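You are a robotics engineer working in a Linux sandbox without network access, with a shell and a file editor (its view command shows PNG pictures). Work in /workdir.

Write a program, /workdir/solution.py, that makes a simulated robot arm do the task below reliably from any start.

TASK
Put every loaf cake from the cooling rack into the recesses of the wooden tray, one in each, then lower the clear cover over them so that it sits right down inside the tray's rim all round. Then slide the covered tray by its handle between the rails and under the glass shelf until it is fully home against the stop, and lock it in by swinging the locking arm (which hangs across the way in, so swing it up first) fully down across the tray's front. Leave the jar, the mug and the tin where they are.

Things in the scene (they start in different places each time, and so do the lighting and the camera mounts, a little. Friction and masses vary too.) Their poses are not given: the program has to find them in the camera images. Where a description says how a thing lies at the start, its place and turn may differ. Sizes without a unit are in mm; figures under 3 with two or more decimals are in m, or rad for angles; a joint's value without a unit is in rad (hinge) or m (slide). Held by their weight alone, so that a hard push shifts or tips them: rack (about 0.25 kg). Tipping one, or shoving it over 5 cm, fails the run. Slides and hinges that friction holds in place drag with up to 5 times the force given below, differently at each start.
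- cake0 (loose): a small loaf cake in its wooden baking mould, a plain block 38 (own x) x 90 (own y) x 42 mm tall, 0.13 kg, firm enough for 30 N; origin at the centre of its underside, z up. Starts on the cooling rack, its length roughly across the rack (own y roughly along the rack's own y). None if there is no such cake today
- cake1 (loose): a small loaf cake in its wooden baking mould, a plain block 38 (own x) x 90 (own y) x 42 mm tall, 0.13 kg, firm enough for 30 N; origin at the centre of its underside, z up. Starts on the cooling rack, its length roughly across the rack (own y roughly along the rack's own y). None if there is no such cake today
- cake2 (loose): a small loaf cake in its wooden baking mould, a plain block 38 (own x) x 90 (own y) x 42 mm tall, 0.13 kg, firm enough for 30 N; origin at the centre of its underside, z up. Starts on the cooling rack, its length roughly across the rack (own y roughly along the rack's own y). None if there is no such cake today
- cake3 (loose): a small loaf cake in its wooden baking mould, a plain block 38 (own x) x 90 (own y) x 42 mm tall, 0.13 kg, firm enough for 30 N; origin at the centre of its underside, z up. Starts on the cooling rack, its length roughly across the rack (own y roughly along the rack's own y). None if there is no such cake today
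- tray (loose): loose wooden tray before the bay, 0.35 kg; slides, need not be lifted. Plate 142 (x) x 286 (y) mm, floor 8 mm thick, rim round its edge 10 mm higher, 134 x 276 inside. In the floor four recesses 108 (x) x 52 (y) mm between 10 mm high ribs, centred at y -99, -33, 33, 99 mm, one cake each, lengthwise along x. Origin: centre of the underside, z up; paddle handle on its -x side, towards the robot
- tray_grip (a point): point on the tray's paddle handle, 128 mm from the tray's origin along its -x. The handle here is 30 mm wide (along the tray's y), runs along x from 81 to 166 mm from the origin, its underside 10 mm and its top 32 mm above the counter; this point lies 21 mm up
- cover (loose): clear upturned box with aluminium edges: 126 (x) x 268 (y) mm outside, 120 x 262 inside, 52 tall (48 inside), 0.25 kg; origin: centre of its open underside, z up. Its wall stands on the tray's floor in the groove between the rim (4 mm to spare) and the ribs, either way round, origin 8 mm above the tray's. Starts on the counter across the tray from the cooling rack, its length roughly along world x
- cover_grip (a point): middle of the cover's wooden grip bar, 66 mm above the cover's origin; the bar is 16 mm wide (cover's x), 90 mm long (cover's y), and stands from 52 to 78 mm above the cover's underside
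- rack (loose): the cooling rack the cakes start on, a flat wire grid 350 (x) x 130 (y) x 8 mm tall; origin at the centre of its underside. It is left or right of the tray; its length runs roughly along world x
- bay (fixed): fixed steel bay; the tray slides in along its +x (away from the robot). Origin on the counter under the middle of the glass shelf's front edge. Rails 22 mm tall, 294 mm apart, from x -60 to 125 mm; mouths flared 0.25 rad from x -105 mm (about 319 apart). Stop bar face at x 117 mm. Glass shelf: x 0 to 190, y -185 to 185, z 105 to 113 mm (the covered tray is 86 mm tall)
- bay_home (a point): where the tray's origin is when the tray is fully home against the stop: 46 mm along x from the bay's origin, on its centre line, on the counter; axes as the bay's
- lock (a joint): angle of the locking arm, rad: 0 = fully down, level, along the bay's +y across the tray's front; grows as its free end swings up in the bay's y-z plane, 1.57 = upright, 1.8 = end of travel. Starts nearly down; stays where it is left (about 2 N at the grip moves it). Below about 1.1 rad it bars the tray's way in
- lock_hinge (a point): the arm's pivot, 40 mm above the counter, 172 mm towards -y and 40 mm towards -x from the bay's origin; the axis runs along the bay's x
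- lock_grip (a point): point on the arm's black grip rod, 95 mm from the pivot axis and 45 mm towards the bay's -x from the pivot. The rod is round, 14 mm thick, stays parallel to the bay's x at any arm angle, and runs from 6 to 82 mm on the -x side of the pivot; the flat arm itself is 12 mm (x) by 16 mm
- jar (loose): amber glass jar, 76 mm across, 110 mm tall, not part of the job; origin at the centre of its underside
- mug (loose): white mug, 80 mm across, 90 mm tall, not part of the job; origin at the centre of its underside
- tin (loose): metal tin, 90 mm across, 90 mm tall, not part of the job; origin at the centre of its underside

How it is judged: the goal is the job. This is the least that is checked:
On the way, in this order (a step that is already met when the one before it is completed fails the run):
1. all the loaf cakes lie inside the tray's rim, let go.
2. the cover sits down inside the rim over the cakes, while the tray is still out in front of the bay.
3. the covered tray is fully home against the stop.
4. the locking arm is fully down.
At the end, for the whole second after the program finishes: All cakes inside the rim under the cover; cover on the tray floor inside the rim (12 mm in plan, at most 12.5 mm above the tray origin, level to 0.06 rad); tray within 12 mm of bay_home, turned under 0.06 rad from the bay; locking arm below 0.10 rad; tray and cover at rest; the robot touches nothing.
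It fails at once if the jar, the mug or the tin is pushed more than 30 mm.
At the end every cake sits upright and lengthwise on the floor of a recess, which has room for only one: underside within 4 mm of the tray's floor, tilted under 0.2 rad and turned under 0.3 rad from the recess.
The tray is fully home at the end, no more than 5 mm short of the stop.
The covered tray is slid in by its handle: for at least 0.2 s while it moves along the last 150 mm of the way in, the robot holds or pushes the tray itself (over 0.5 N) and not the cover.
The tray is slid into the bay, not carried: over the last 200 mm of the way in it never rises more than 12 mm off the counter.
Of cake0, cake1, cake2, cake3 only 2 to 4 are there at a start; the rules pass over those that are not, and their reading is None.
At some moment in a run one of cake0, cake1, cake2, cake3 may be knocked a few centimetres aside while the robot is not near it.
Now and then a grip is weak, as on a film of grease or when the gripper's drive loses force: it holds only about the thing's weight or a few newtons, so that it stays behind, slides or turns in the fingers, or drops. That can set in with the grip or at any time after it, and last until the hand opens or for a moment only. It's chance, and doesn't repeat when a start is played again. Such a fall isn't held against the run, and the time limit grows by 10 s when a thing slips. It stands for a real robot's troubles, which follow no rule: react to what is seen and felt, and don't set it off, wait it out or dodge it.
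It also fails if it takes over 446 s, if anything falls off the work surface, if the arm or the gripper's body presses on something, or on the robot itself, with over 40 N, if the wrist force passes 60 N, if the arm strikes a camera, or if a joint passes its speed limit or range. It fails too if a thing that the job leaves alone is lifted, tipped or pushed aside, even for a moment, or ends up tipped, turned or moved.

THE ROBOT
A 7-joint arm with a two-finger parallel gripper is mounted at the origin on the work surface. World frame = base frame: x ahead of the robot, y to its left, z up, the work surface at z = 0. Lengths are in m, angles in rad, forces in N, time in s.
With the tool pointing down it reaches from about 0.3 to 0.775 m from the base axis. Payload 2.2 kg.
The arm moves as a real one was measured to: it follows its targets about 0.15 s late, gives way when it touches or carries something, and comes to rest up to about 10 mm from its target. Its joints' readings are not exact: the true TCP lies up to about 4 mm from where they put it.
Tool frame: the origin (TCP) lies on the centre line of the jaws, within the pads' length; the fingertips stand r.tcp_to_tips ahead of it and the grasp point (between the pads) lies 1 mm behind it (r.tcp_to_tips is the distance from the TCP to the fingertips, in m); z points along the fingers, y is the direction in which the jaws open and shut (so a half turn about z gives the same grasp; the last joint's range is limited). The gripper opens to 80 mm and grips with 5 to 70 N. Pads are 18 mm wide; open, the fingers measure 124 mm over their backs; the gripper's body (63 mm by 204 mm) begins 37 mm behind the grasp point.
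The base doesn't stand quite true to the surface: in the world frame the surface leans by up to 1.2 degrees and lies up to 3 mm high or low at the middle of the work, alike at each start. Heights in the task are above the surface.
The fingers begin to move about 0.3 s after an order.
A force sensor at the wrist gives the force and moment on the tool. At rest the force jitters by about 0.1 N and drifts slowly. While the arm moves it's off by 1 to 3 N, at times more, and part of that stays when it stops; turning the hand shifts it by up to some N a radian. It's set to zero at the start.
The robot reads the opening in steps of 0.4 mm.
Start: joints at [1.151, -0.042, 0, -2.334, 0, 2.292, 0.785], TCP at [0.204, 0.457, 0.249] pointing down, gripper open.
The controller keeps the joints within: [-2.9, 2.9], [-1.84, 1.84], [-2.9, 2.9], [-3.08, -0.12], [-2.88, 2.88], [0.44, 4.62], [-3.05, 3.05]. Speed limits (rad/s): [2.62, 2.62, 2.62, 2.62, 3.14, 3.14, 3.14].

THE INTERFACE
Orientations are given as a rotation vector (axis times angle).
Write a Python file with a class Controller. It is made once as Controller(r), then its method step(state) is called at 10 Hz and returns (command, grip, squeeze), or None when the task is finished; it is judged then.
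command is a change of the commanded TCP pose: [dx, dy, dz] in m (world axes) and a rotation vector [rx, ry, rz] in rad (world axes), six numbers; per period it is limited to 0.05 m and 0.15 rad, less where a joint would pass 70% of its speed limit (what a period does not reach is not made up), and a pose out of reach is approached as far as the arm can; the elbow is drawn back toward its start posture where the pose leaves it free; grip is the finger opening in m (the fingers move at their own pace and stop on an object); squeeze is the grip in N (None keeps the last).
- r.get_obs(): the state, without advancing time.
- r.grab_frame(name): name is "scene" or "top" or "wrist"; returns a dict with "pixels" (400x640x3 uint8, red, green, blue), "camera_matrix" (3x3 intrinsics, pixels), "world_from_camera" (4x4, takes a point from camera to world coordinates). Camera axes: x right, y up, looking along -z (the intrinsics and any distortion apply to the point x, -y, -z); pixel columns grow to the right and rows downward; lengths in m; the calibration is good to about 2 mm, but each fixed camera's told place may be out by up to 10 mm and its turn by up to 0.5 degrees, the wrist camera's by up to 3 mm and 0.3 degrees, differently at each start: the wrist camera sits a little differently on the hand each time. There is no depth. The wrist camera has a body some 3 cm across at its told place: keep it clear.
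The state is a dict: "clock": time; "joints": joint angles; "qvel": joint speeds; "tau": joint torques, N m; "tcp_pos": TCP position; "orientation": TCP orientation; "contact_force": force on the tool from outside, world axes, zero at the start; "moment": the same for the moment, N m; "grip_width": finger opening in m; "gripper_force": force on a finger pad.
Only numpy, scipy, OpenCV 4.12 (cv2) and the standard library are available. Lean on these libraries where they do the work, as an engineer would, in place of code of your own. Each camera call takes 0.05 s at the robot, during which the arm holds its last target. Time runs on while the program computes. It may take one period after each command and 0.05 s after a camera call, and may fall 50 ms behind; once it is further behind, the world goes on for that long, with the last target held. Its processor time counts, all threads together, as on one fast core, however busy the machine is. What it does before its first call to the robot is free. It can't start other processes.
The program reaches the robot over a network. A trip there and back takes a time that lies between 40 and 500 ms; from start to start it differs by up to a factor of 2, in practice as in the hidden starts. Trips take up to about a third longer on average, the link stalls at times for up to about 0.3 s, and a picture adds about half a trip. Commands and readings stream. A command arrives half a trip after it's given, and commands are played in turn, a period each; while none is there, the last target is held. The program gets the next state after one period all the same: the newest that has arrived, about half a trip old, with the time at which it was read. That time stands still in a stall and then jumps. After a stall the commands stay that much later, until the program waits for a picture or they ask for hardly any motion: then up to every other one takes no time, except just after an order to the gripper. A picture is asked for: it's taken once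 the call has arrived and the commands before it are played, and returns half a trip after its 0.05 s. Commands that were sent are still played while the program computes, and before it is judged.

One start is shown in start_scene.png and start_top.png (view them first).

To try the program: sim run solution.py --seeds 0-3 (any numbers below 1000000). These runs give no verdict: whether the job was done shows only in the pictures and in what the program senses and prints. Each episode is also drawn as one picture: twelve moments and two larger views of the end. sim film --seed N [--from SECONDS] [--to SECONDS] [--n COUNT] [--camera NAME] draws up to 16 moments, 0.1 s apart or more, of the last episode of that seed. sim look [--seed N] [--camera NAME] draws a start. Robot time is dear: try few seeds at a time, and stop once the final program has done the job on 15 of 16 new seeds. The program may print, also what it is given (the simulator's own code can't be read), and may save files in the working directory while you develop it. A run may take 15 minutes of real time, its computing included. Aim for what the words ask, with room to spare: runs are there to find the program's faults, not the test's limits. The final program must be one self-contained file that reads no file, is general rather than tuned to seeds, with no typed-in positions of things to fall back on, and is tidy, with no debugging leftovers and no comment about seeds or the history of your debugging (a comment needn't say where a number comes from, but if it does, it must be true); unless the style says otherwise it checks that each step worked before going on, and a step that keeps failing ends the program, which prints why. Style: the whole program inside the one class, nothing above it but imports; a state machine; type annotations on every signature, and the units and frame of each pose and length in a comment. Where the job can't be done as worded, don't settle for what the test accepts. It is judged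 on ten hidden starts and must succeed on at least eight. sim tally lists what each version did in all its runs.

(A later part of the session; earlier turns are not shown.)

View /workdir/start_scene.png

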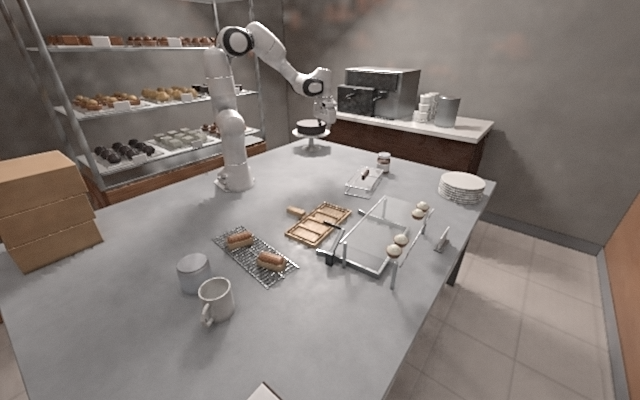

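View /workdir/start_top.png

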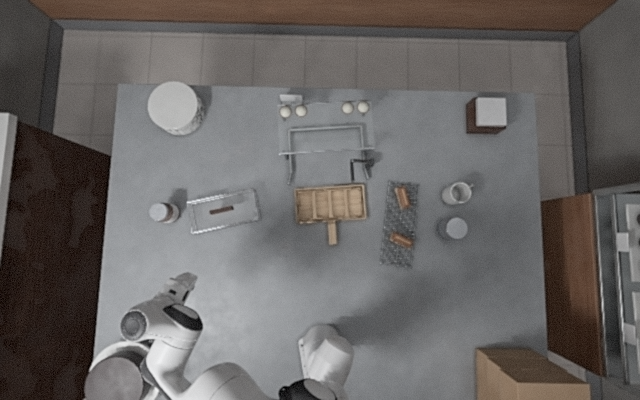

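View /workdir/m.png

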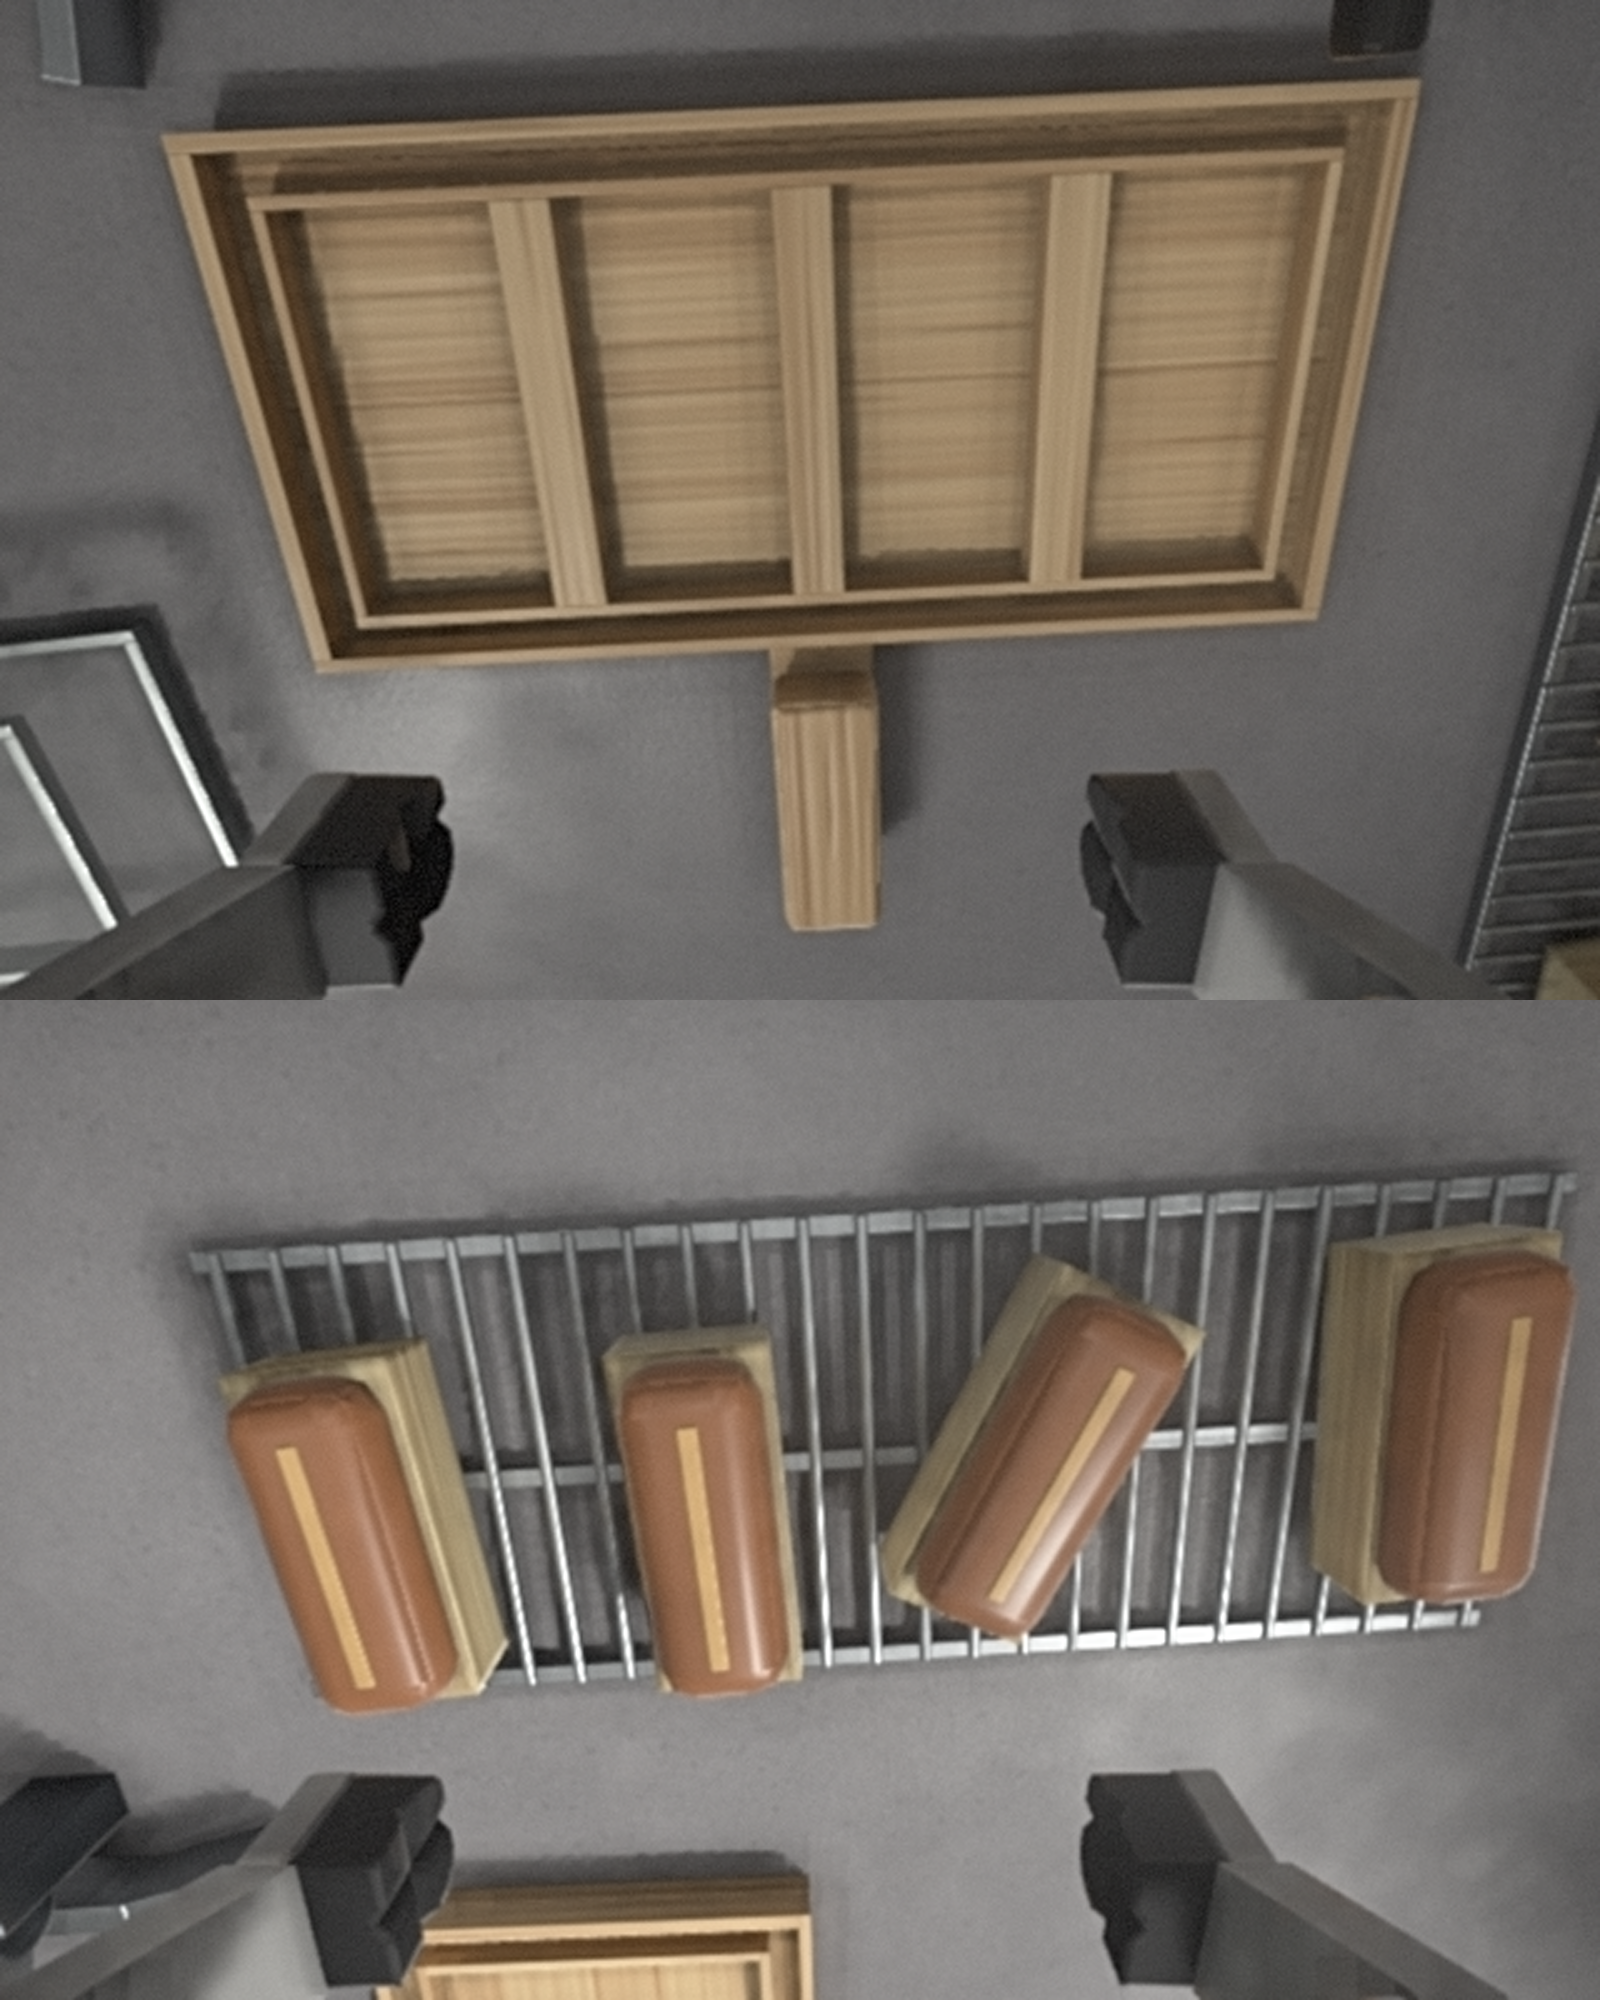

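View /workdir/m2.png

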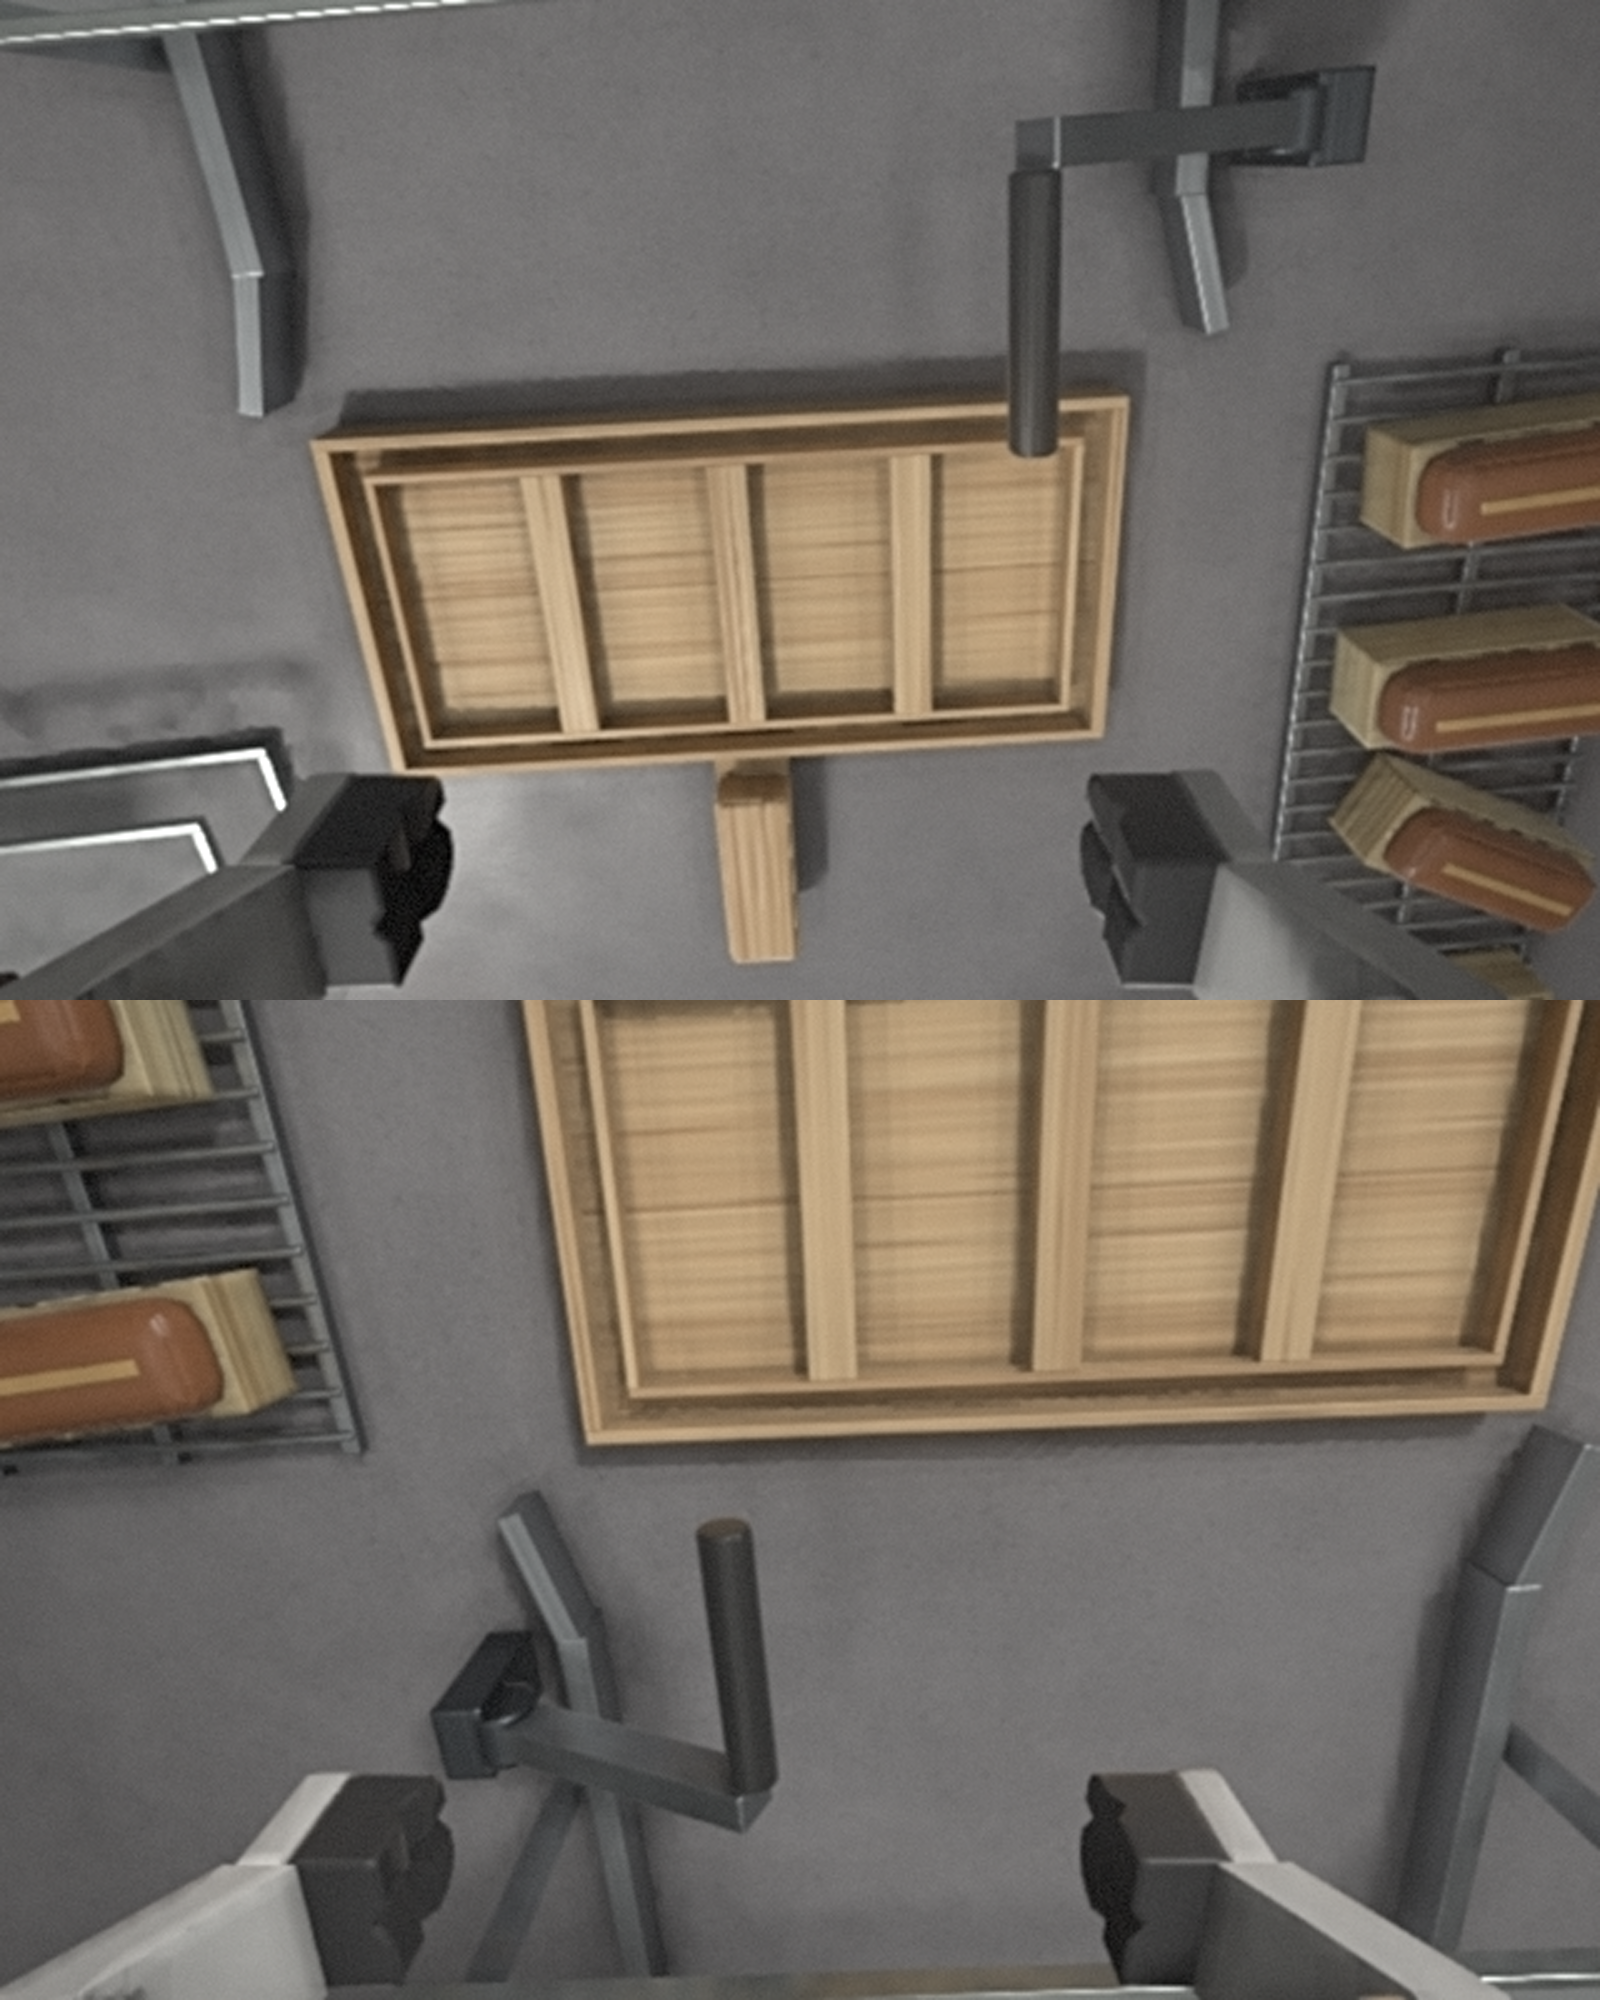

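```bash
cd /workdir; mkdir -p tops; for s in $(seq 7 46); do f=$(sim look --seed $s --camera top | awk '{print $2}'); cp $f tops/$s.png; done; for i in 1 2 3 4 5 6; do cp pics/look_$i.png tops/$i.png; done; python3 -c "
import cv2,numpy as np
for k,n in ((7,'m.png'),(27,'m2.png')):
  I=[cv2.putText(cv2.imread(f'tops/{i}.png')[70:320,110:560].copy(),str(i),(5,20),0,0.6,(0,255,255),2) for i in range(k,k+20)]
  cv2.imwrite(n,np.vstack([np.hstack(I[i:i+4]) for i in range(0,20,4)]))"
```

View /workdir/m.png

View /workdir/m2.png

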